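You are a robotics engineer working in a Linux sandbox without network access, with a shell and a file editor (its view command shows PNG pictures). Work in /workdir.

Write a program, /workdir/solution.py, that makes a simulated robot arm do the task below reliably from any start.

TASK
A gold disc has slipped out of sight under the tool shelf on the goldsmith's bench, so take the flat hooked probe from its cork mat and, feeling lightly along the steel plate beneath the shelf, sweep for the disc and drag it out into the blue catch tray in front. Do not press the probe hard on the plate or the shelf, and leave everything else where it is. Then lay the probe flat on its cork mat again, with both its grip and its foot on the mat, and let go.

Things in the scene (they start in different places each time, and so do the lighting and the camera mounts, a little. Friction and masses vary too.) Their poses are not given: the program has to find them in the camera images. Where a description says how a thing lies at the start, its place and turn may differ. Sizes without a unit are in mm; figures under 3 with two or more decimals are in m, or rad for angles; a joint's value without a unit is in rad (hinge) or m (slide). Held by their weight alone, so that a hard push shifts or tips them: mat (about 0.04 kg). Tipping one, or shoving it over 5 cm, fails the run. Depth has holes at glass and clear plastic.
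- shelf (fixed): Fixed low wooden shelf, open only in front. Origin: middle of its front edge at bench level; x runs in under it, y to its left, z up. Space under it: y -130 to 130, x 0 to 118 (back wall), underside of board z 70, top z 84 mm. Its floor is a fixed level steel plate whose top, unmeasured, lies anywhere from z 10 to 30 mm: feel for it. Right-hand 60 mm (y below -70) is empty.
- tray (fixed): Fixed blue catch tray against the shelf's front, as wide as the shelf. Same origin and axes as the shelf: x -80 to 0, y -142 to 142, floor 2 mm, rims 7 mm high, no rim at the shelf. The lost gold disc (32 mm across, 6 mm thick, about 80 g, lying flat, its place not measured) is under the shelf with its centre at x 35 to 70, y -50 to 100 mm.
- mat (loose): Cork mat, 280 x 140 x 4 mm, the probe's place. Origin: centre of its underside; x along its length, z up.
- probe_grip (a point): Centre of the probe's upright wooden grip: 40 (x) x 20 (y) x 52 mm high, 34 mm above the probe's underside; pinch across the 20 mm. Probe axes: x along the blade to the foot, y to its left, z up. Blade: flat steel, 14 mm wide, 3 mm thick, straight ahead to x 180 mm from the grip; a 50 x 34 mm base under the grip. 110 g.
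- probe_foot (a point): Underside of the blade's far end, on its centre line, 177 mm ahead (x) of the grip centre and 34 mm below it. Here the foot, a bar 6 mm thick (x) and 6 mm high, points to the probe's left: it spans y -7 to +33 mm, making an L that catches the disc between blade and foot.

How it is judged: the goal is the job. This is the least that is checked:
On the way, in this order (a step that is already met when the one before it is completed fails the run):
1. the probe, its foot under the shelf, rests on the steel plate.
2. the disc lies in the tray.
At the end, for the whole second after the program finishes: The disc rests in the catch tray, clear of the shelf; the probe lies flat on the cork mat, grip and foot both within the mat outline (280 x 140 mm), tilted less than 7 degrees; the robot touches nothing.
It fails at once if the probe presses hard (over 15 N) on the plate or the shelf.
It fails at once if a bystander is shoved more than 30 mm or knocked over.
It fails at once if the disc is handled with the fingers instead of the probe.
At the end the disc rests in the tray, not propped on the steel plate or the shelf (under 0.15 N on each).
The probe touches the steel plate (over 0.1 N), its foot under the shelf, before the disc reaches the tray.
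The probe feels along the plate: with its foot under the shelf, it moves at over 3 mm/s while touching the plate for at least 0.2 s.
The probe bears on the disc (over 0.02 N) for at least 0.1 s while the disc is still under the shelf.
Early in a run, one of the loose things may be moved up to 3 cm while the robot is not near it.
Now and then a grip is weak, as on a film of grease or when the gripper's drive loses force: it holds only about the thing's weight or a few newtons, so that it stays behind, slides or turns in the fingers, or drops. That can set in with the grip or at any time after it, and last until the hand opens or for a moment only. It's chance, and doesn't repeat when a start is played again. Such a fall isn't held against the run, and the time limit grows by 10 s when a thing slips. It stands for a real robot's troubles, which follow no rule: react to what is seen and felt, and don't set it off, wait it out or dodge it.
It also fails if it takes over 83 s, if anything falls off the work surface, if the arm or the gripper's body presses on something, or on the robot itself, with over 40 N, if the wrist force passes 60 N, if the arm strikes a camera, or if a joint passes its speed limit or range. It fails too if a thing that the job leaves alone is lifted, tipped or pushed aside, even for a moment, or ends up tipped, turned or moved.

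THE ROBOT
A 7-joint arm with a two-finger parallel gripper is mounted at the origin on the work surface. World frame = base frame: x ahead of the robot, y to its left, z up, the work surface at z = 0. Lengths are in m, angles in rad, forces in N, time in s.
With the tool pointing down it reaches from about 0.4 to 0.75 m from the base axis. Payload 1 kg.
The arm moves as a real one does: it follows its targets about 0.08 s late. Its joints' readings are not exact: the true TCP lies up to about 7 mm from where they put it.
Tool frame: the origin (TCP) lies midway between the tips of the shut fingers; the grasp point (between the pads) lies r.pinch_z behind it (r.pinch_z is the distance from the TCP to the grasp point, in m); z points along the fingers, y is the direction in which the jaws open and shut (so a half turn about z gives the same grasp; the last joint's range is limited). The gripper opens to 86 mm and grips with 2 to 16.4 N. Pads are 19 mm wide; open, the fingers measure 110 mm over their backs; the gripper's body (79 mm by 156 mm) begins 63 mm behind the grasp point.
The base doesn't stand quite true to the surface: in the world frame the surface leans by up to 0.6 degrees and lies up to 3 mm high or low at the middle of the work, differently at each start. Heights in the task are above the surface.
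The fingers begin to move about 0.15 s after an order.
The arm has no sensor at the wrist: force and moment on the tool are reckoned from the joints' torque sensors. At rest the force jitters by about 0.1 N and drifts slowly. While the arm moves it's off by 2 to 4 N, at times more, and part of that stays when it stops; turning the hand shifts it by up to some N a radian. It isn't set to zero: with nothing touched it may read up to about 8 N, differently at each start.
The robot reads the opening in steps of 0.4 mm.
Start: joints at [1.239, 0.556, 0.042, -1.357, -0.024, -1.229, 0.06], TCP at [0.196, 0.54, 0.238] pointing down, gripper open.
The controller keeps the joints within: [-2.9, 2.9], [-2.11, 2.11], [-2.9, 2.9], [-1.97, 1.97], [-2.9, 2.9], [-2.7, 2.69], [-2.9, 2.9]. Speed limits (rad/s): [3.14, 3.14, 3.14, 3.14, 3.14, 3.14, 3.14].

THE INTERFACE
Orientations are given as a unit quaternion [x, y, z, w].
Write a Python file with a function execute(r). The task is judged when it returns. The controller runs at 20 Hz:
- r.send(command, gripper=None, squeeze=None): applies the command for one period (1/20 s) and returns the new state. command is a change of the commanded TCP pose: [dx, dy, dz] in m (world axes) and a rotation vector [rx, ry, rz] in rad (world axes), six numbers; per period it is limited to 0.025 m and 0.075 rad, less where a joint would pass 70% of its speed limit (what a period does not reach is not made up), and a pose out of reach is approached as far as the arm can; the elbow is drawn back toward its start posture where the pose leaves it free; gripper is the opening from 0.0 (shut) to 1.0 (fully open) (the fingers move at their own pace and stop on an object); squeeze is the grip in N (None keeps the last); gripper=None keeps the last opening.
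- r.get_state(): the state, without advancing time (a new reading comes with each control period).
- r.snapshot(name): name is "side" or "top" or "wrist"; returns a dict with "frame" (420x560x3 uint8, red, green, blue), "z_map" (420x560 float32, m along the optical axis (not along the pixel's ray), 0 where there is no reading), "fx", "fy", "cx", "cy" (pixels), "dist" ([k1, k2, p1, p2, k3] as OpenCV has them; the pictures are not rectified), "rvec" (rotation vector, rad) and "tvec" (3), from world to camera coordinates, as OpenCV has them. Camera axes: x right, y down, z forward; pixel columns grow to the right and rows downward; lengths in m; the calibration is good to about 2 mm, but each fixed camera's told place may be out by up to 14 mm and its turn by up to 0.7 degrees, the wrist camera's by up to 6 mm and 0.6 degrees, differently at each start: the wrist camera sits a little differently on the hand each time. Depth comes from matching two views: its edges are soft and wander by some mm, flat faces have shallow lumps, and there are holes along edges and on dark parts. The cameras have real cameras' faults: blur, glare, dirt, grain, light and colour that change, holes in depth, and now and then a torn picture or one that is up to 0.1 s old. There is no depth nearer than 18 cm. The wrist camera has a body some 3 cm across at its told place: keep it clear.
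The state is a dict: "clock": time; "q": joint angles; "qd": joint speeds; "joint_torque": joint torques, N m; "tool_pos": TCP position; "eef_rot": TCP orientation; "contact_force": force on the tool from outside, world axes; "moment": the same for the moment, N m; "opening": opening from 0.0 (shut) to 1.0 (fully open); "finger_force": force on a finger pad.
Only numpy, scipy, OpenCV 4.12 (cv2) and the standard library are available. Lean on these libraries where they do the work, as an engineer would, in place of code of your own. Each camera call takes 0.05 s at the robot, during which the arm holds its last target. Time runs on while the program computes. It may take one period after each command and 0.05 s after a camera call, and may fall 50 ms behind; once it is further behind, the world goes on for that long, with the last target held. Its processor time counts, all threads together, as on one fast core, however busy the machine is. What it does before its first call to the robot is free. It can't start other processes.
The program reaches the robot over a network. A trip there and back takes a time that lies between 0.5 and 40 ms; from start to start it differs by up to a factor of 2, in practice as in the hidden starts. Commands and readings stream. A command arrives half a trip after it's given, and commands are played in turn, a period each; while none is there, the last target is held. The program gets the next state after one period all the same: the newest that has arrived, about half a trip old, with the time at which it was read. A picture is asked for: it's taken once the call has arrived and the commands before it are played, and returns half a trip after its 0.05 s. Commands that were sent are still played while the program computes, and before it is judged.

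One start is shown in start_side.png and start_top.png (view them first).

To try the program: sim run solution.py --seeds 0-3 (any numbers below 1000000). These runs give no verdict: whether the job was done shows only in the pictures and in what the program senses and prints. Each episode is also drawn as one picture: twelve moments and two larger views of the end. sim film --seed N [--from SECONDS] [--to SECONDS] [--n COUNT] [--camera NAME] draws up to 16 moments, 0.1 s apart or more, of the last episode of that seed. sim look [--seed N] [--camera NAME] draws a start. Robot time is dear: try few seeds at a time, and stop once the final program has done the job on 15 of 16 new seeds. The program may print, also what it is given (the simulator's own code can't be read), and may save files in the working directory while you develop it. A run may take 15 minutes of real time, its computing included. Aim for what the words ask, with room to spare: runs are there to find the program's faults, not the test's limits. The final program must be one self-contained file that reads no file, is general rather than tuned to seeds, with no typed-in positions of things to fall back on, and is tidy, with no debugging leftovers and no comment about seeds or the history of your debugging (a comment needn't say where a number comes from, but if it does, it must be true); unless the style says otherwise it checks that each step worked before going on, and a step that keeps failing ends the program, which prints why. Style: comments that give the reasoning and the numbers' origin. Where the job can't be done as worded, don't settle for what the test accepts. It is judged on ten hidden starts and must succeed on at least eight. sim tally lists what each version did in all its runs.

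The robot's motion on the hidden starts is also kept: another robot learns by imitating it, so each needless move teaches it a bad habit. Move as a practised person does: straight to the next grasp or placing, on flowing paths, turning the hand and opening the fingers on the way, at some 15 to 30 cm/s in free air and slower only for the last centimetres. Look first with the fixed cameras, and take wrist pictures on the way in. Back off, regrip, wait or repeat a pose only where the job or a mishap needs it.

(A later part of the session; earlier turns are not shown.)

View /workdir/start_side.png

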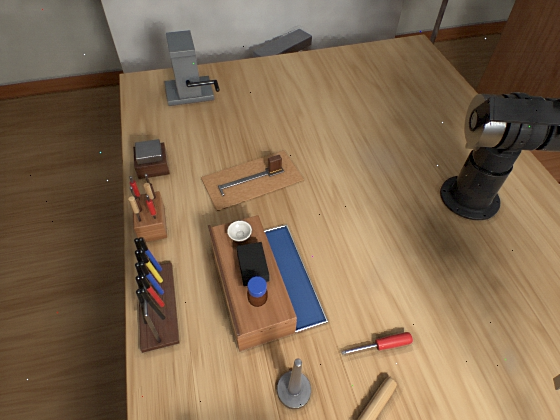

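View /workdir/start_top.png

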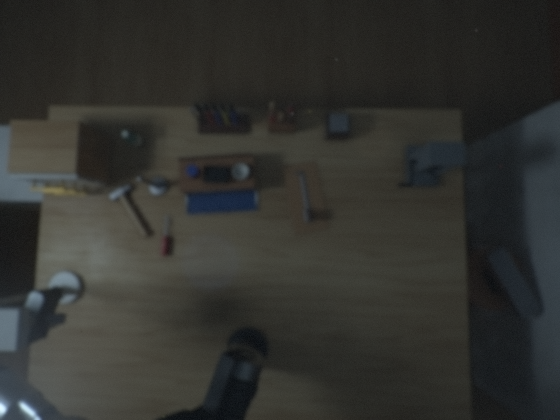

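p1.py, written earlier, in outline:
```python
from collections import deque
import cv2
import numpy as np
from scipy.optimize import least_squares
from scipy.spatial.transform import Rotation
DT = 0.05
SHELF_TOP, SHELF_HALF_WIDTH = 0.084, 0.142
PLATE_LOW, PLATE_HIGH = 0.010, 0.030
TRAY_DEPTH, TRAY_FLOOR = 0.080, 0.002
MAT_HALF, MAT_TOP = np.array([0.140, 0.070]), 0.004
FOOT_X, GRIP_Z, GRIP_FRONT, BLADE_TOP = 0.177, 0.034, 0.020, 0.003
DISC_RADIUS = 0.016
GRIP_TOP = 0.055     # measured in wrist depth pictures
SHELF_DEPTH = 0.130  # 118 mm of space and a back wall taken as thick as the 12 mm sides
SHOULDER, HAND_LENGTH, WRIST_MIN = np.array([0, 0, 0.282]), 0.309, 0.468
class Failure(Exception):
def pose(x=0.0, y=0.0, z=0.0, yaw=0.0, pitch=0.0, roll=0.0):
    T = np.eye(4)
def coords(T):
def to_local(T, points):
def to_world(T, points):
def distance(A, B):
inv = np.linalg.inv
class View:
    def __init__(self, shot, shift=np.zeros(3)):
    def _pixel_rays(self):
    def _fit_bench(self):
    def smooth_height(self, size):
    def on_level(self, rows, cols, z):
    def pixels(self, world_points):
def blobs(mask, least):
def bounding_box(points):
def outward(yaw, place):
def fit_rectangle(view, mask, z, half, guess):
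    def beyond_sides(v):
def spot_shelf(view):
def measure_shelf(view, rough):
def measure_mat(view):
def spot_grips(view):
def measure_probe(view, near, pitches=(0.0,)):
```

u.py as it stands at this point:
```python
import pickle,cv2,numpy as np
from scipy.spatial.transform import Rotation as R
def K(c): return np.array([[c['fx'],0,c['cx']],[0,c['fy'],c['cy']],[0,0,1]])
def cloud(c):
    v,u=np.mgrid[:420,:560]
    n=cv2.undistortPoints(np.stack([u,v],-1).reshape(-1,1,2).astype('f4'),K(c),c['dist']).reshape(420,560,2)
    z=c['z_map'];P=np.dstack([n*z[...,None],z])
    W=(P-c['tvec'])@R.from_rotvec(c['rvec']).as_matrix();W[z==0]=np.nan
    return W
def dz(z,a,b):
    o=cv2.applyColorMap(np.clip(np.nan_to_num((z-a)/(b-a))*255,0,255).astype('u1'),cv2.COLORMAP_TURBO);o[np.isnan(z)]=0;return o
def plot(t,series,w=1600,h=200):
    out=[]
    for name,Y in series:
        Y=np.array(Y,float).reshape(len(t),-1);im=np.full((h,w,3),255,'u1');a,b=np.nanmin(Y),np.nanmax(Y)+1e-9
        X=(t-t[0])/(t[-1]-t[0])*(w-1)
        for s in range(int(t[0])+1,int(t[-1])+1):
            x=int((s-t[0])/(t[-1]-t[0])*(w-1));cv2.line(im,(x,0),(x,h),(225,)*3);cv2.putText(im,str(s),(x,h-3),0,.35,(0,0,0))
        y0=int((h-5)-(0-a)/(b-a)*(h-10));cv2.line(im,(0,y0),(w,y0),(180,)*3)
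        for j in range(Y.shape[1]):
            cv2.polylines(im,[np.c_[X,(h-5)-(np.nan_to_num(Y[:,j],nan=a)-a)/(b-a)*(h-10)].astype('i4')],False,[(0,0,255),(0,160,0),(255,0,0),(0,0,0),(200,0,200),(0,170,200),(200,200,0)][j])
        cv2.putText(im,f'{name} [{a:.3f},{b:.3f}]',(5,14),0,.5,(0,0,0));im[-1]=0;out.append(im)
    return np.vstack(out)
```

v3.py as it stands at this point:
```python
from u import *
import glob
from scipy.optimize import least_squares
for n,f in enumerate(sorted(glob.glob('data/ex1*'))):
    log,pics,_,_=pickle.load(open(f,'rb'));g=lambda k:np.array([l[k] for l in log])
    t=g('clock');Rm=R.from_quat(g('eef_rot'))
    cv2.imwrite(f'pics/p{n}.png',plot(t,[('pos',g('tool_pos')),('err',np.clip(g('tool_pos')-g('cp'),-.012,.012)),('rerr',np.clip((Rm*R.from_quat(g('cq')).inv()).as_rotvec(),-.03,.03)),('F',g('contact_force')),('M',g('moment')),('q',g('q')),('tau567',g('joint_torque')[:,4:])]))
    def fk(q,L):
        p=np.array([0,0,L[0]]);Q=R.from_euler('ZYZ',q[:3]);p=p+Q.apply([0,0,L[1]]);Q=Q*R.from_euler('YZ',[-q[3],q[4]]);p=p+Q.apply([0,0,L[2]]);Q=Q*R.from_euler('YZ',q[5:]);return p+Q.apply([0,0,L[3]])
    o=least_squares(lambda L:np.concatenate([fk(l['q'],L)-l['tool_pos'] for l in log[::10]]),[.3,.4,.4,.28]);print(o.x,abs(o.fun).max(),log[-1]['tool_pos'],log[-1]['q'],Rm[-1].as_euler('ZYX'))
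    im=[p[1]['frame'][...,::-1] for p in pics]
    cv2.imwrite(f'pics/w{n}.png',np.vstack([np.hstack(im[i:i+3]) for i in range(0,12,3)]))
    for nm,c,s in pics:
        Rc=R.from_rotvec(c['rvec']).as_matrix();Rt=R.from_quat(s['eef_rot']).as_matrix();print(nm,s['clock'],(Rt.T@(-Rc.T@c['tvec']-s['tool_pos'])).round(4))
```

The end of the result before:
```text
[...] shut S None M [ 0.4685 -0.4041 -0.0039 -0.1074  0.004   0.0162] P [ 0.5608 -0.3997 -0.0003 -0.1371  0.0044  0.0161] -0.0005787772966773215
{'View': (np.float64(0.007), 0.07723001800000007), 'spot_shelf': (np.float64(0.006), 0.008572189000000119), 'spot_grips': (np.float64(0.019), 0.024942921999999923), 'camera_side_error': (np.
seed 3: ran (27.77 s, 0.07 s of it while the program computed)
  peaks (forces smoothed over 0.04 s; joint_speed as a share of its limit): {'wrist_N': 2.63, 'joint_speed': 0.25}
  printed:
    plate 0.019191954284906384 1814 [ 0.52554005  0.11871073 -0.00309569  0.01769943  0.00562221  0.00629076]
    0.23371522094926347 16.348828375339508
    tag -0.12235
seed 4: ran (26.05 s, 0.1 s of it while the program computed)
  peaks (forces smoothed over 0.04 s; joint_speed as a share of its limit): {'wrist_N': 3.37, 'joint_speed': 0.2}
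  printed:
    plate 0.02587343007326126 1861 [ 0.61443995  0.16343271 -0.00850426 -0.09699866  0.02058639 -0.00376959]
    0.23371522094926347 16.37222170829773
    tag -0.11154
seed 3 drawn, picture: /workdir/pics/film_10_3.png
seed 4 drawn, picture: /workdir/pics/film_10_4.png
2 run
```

```bash
cd /workdir; cat > an.py <<'E'
from p1 import *
from u import plot,dz
import pickle,sys
def hand(s):
    T=np.eye(4);T[:3,:3]=Rotation.from_quat(s['eef_rot']).as_matrix()@np.diag([1,-1,-1]);T[:3,3]=s['tool_pos'];return T
if __name__=='__main__':
  for n,tag in enumerate(sys.argv[1:]):
    log,pics=pickle.load(open(f'data/run_{tag}.pkl','rb'))
    L=[l for l in log if 'S' in l];g=lambda k:np.array([l[k] for l in L])
    ft=np.array([coords(inv(l['S'])@hand(l)@inv(l['hold'])) for l in L]);pl=L[-1]['pl']
    F=g('contact_force')-g('contact_force')[:10].mean(0);M=g('moment')-g('moment')[:10].mean(0)
    Mw=M+np.cross(np.array([-hand(l)[:3,2]*.309 for l in L]),F)
    cv2.imwrite(f'pics/p{n}.png',plot(g('clock'),[('xy',ft[:,:2]),('z-pl',np.clip(ft[:,2]-pl,-.02,.01)),('ang',ft[:,3:]),('F',F),('M',M),('Mwrist',Mw),('open',g('opening'))],h=180))
    im=[]
    for p in pics[3:]:
        x=p[1]['frame'][...,::-1].copy();cv2.putText(x,'%.1f'%p[2]['clock'],(5,20),0,.7,(0,0,255),2);im.append(x)
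    while len(im)%4: im.append(im[0]*0)
    cv2.imwrite(f'pics/w{n}.png',cv2.resize(np.vstack([np.hstack(im[i:i+4]) for i in range(0,len(im),4)]),None,fx=.8,fy=.8,interpolation=cv2.INTER_AREA))
E
python3 an.py -0.12235 -0.11154
```

View /workdir/pics/p0.png

View /workdir/pics/p1.png

View /workdir/pics/w0.png

```text
Traceback (most recent call last):
  File "/workdir/an.py", line 13, in <module>
    cv2.imwrite(f'pics/p{n}.png',plot(g('clock'),[('xy',ft[:,:2]),('z-pl',np.clip(ft[:,2]-pl,-.02,.01)),('ang',ft[:,3:]),('F',F),('M',M),('Mwrist',Mw),('open',g('opening'))],h=180))
                                 ~~~~^^^^^^^^^^^^^^^^^^^^^^^^^^^^^^^^^^^^^^^^^^^^^^^^^^^^^^^^^^^^^^^^^^^^^^^^^^^^^^^^^^^^^^^^^^^^^^^^^^^^^^^^^^^^^^^^^^^^^^^^^^^^^^^^^^^^^^^^^^^^^^^
  File "/workdir/u.py", line 19, in plot
    y0=int((h-5)-(0-a)/(b-a)*(h-10));cv2.line(im,(0,y0),(w,y0),(180,)*3)
                                     ~~~~~~~~^^^^^^^^^^^^^^^^^^^^^^^^^^^
cv2.error: OpenCV(4.12.0) :-1: error: (-5:Bad argument) in function 'line'
> Overload resolution failed:
>  - Can't parse 'pt1'. Sequence item with index 1 has a wrong type
>  - Can't parse 'pt1'. Sequence item with index 1 has a wrong type
```

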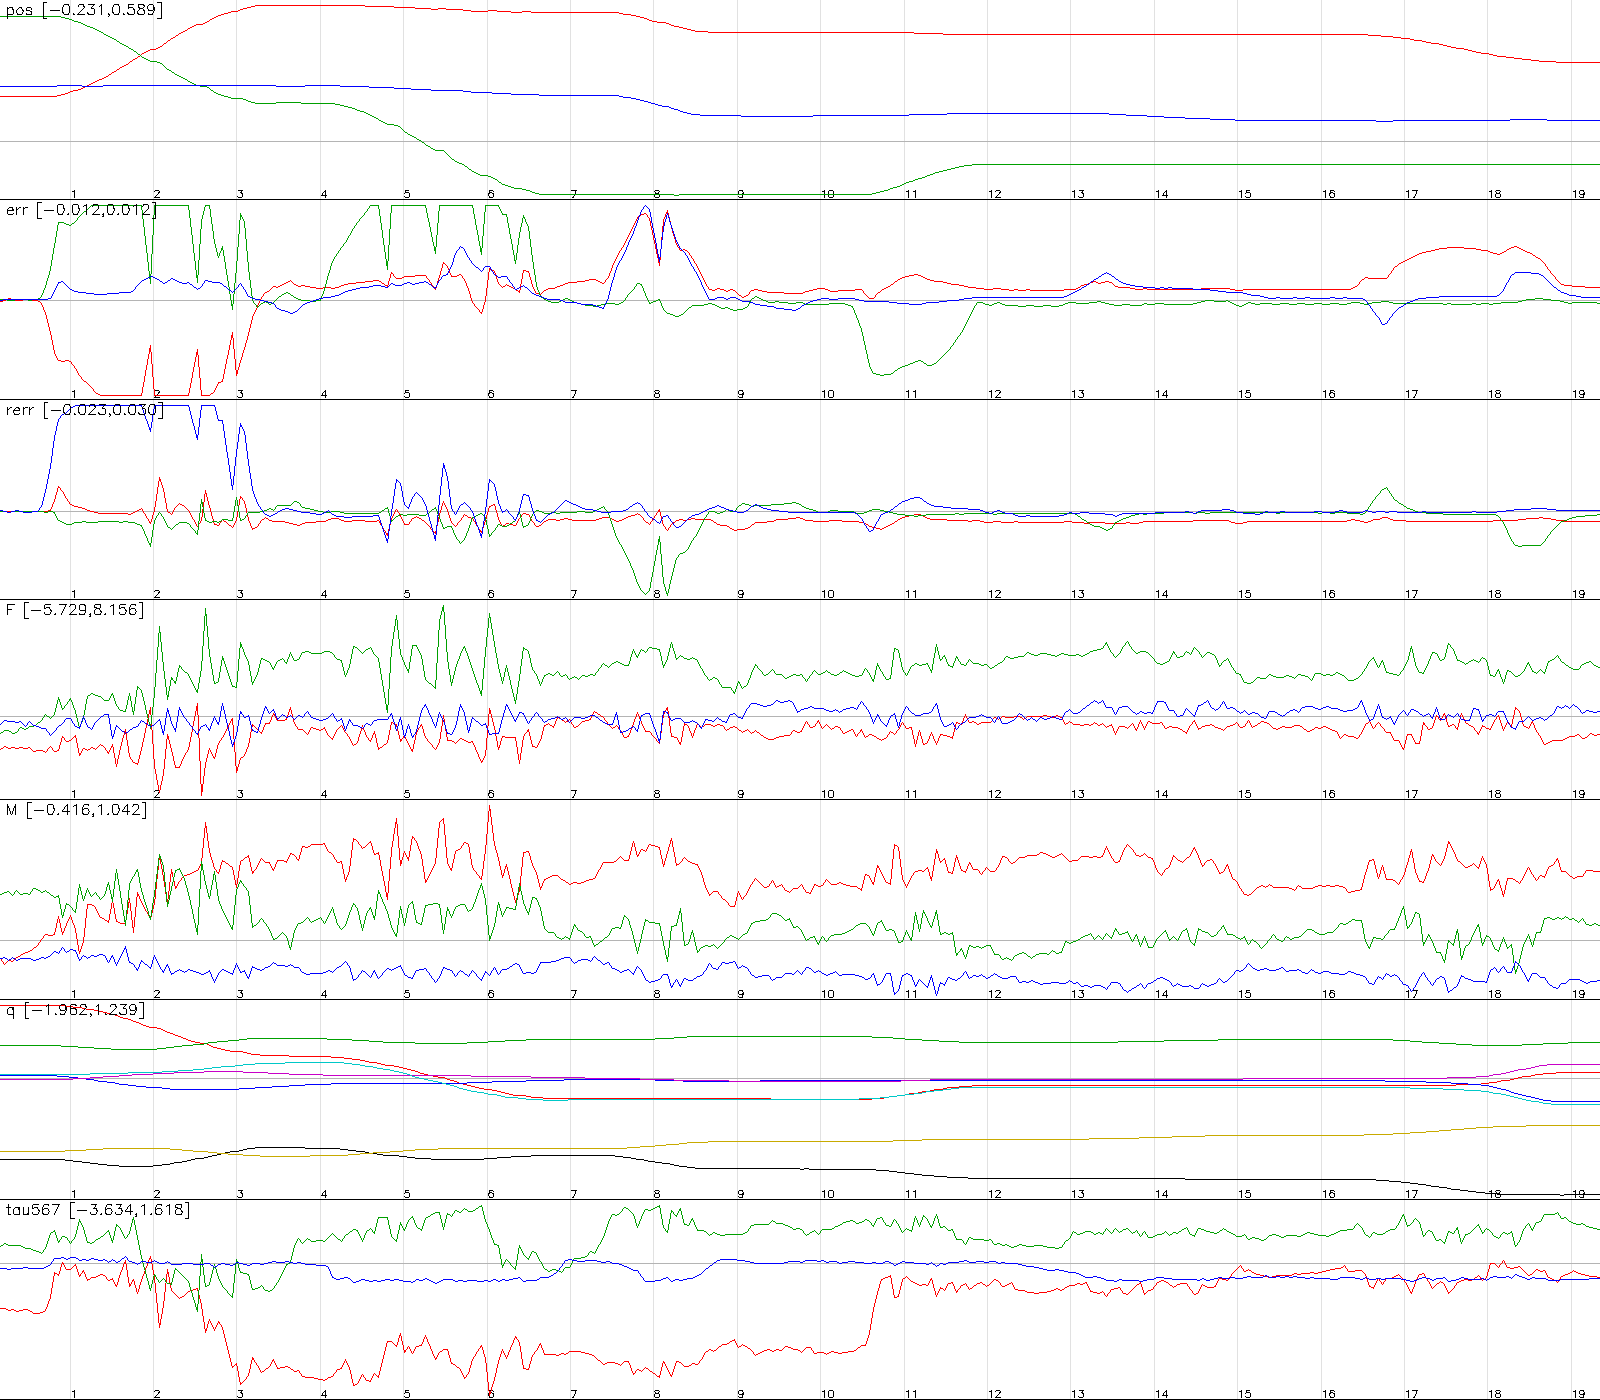

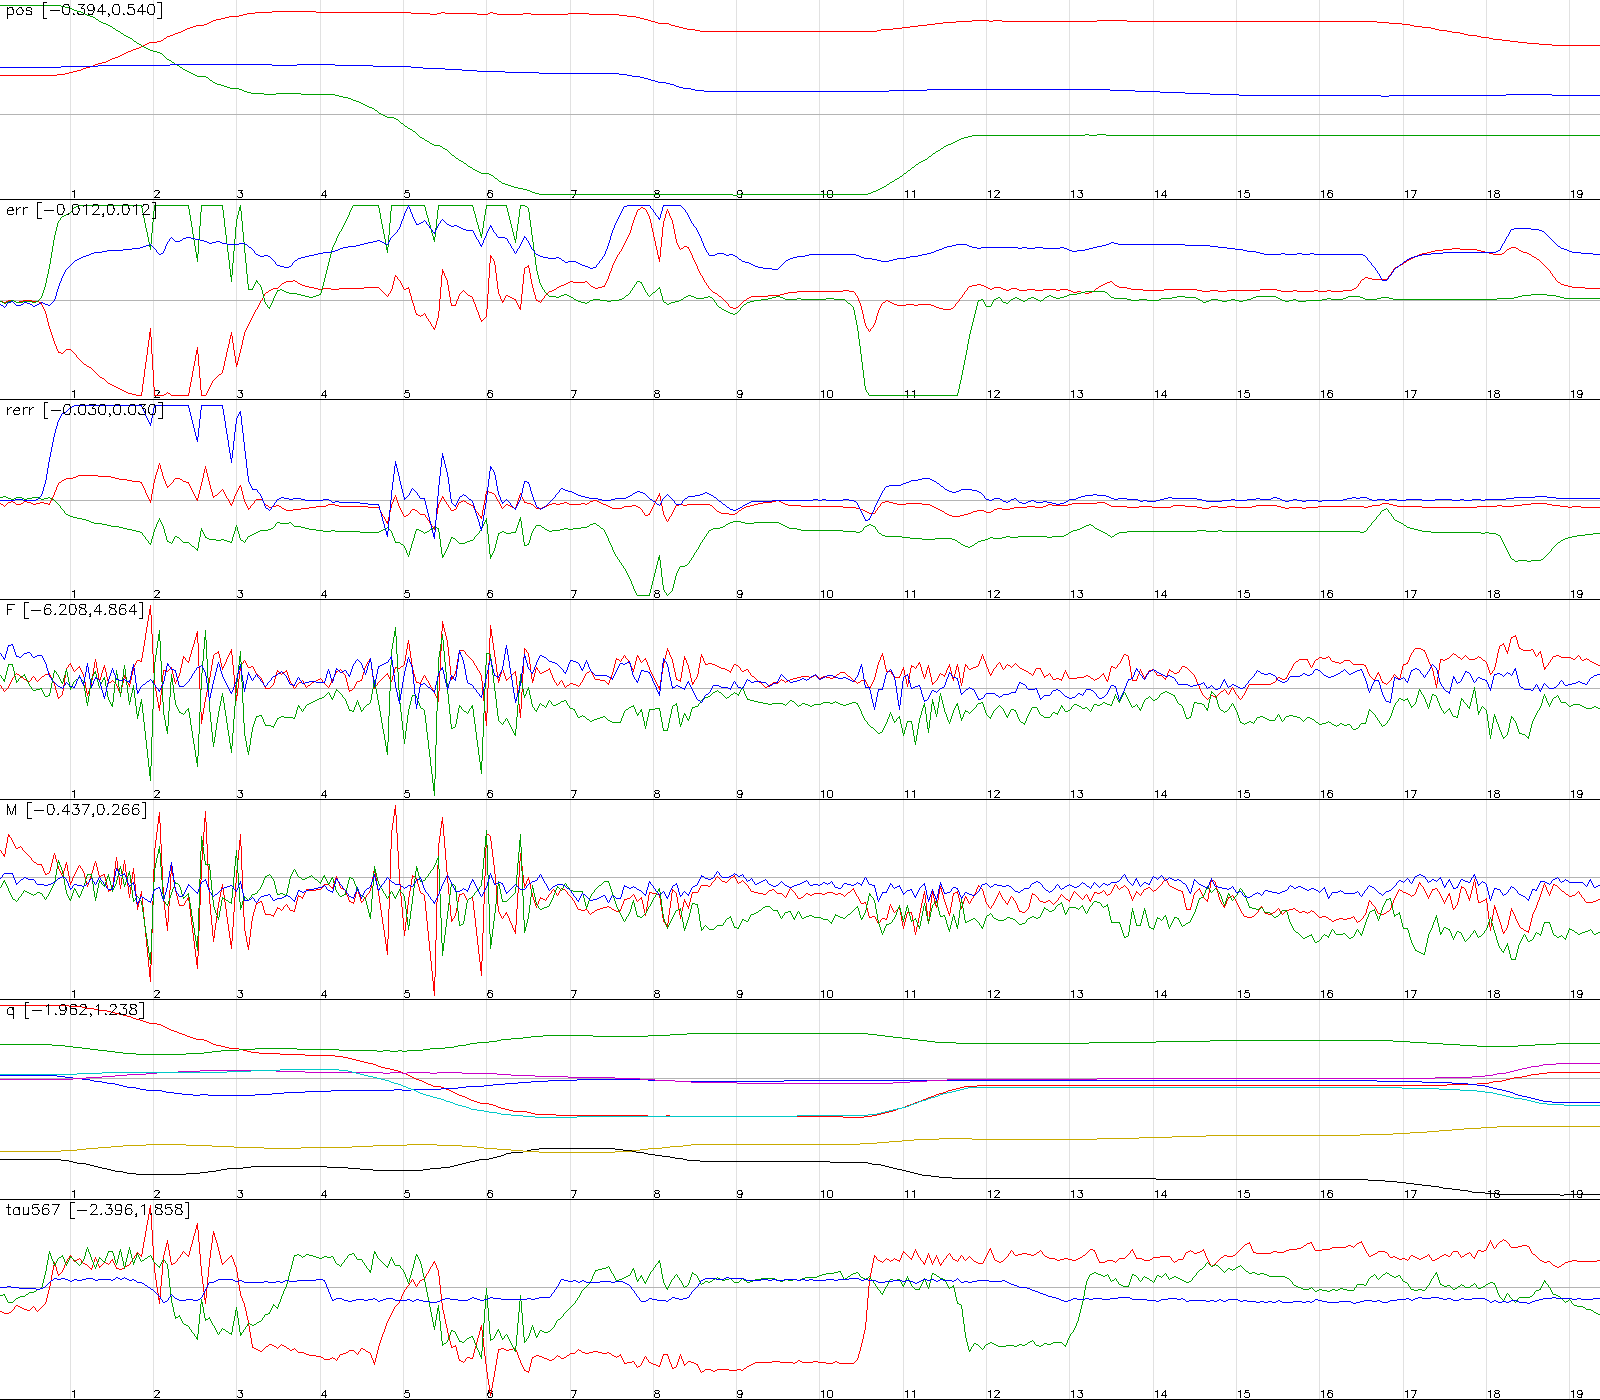

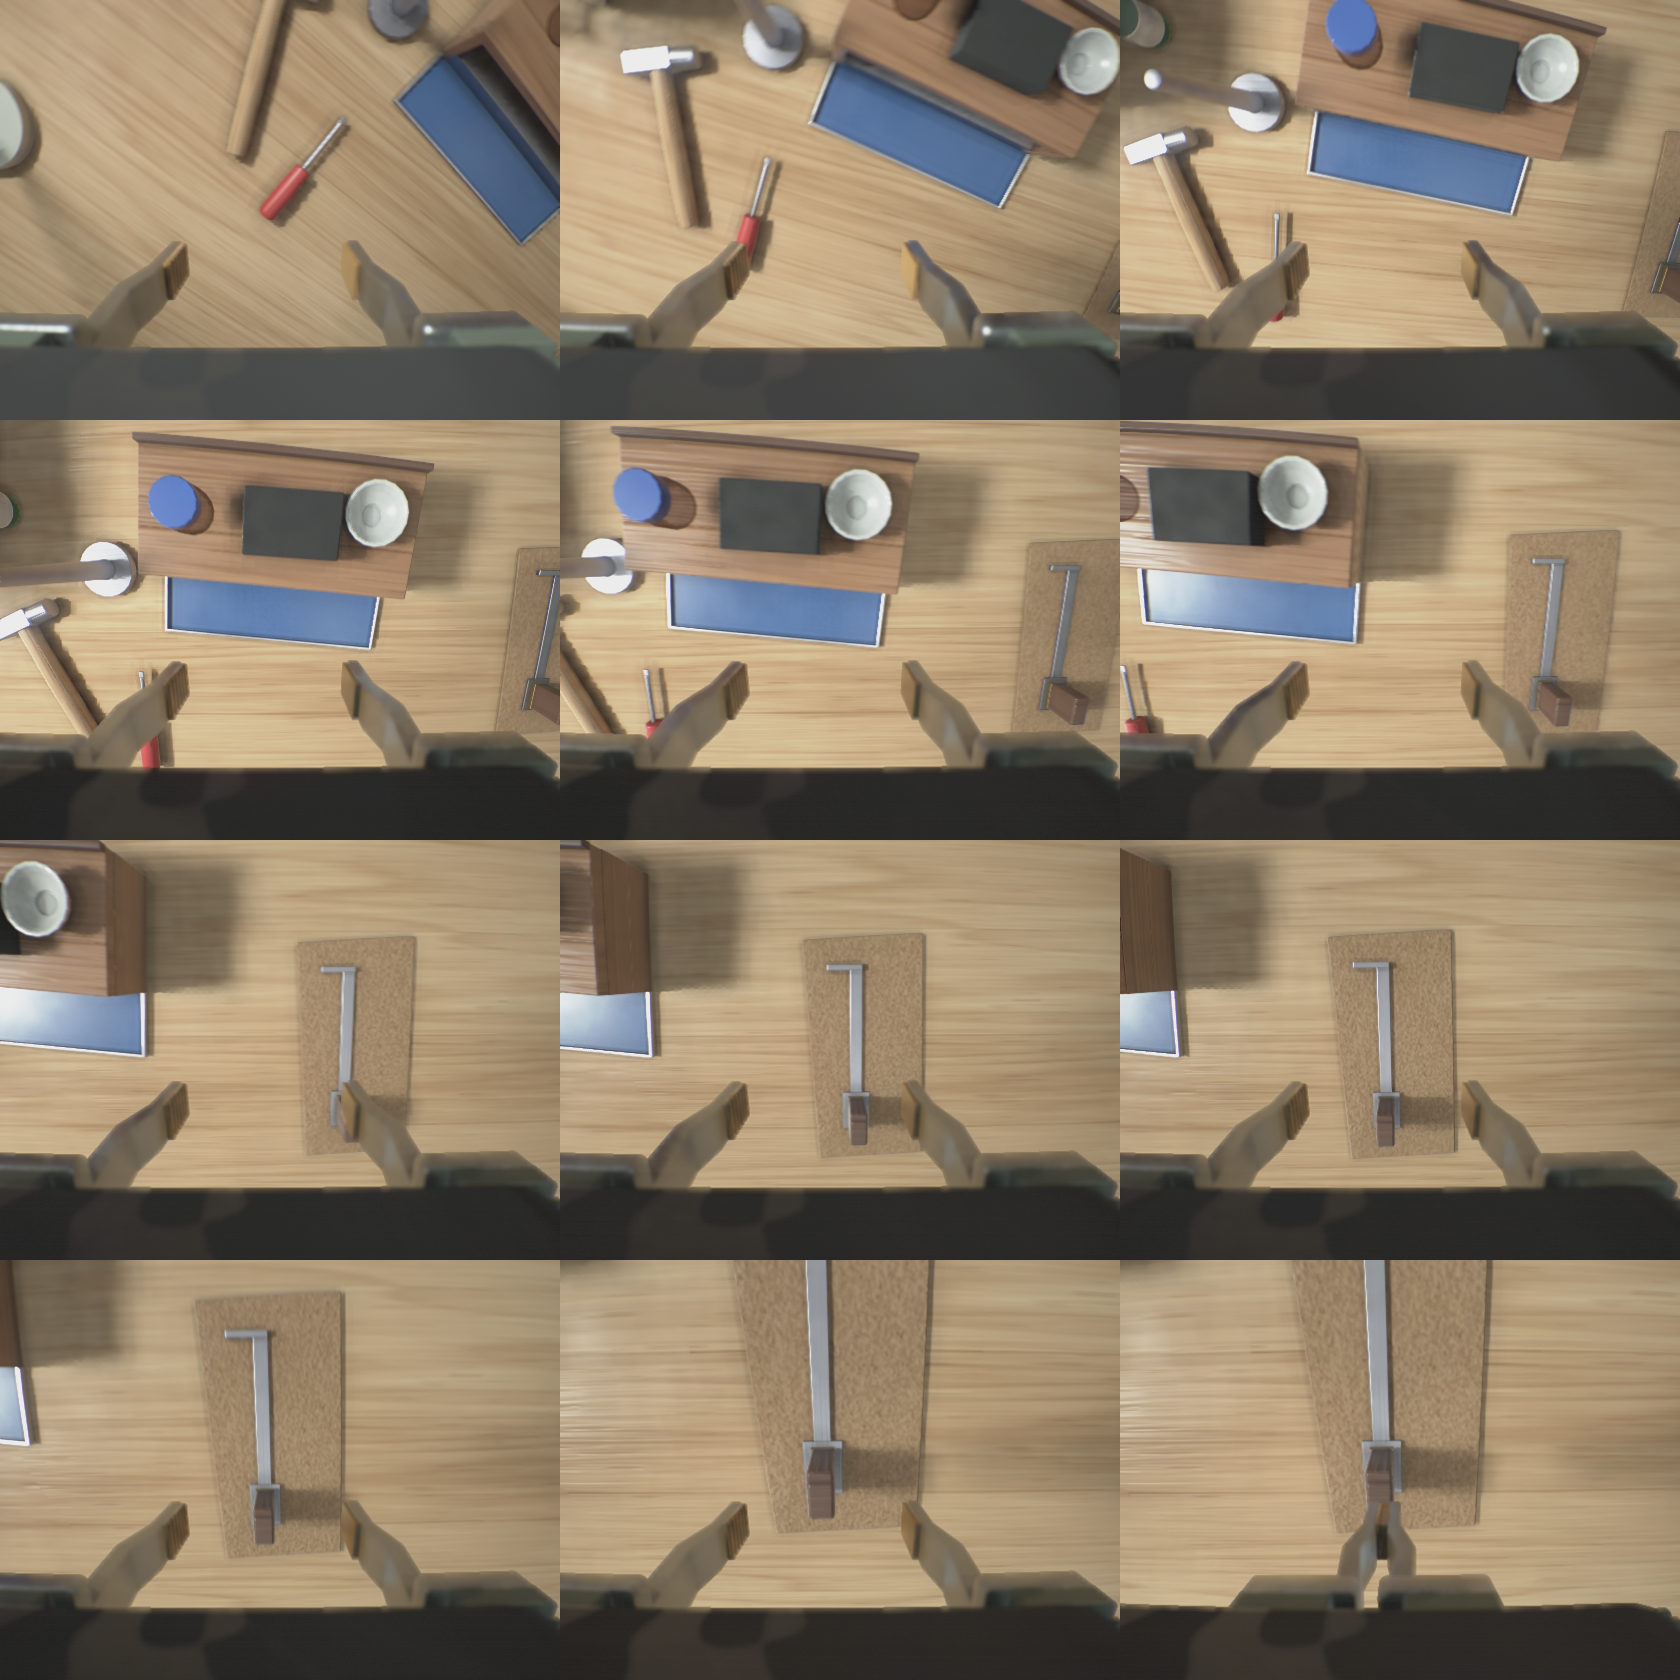

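```bash
cd /workdir; sed -i 's/+1e-9/+1e-4/' u.py; python3 an.py -0.12235 -0.11154 && echo ok
```

```text
ok
```

View /workdir/pics/p0.png

View /workdir/pics/p1.png

View /workdir/pics/w0.png

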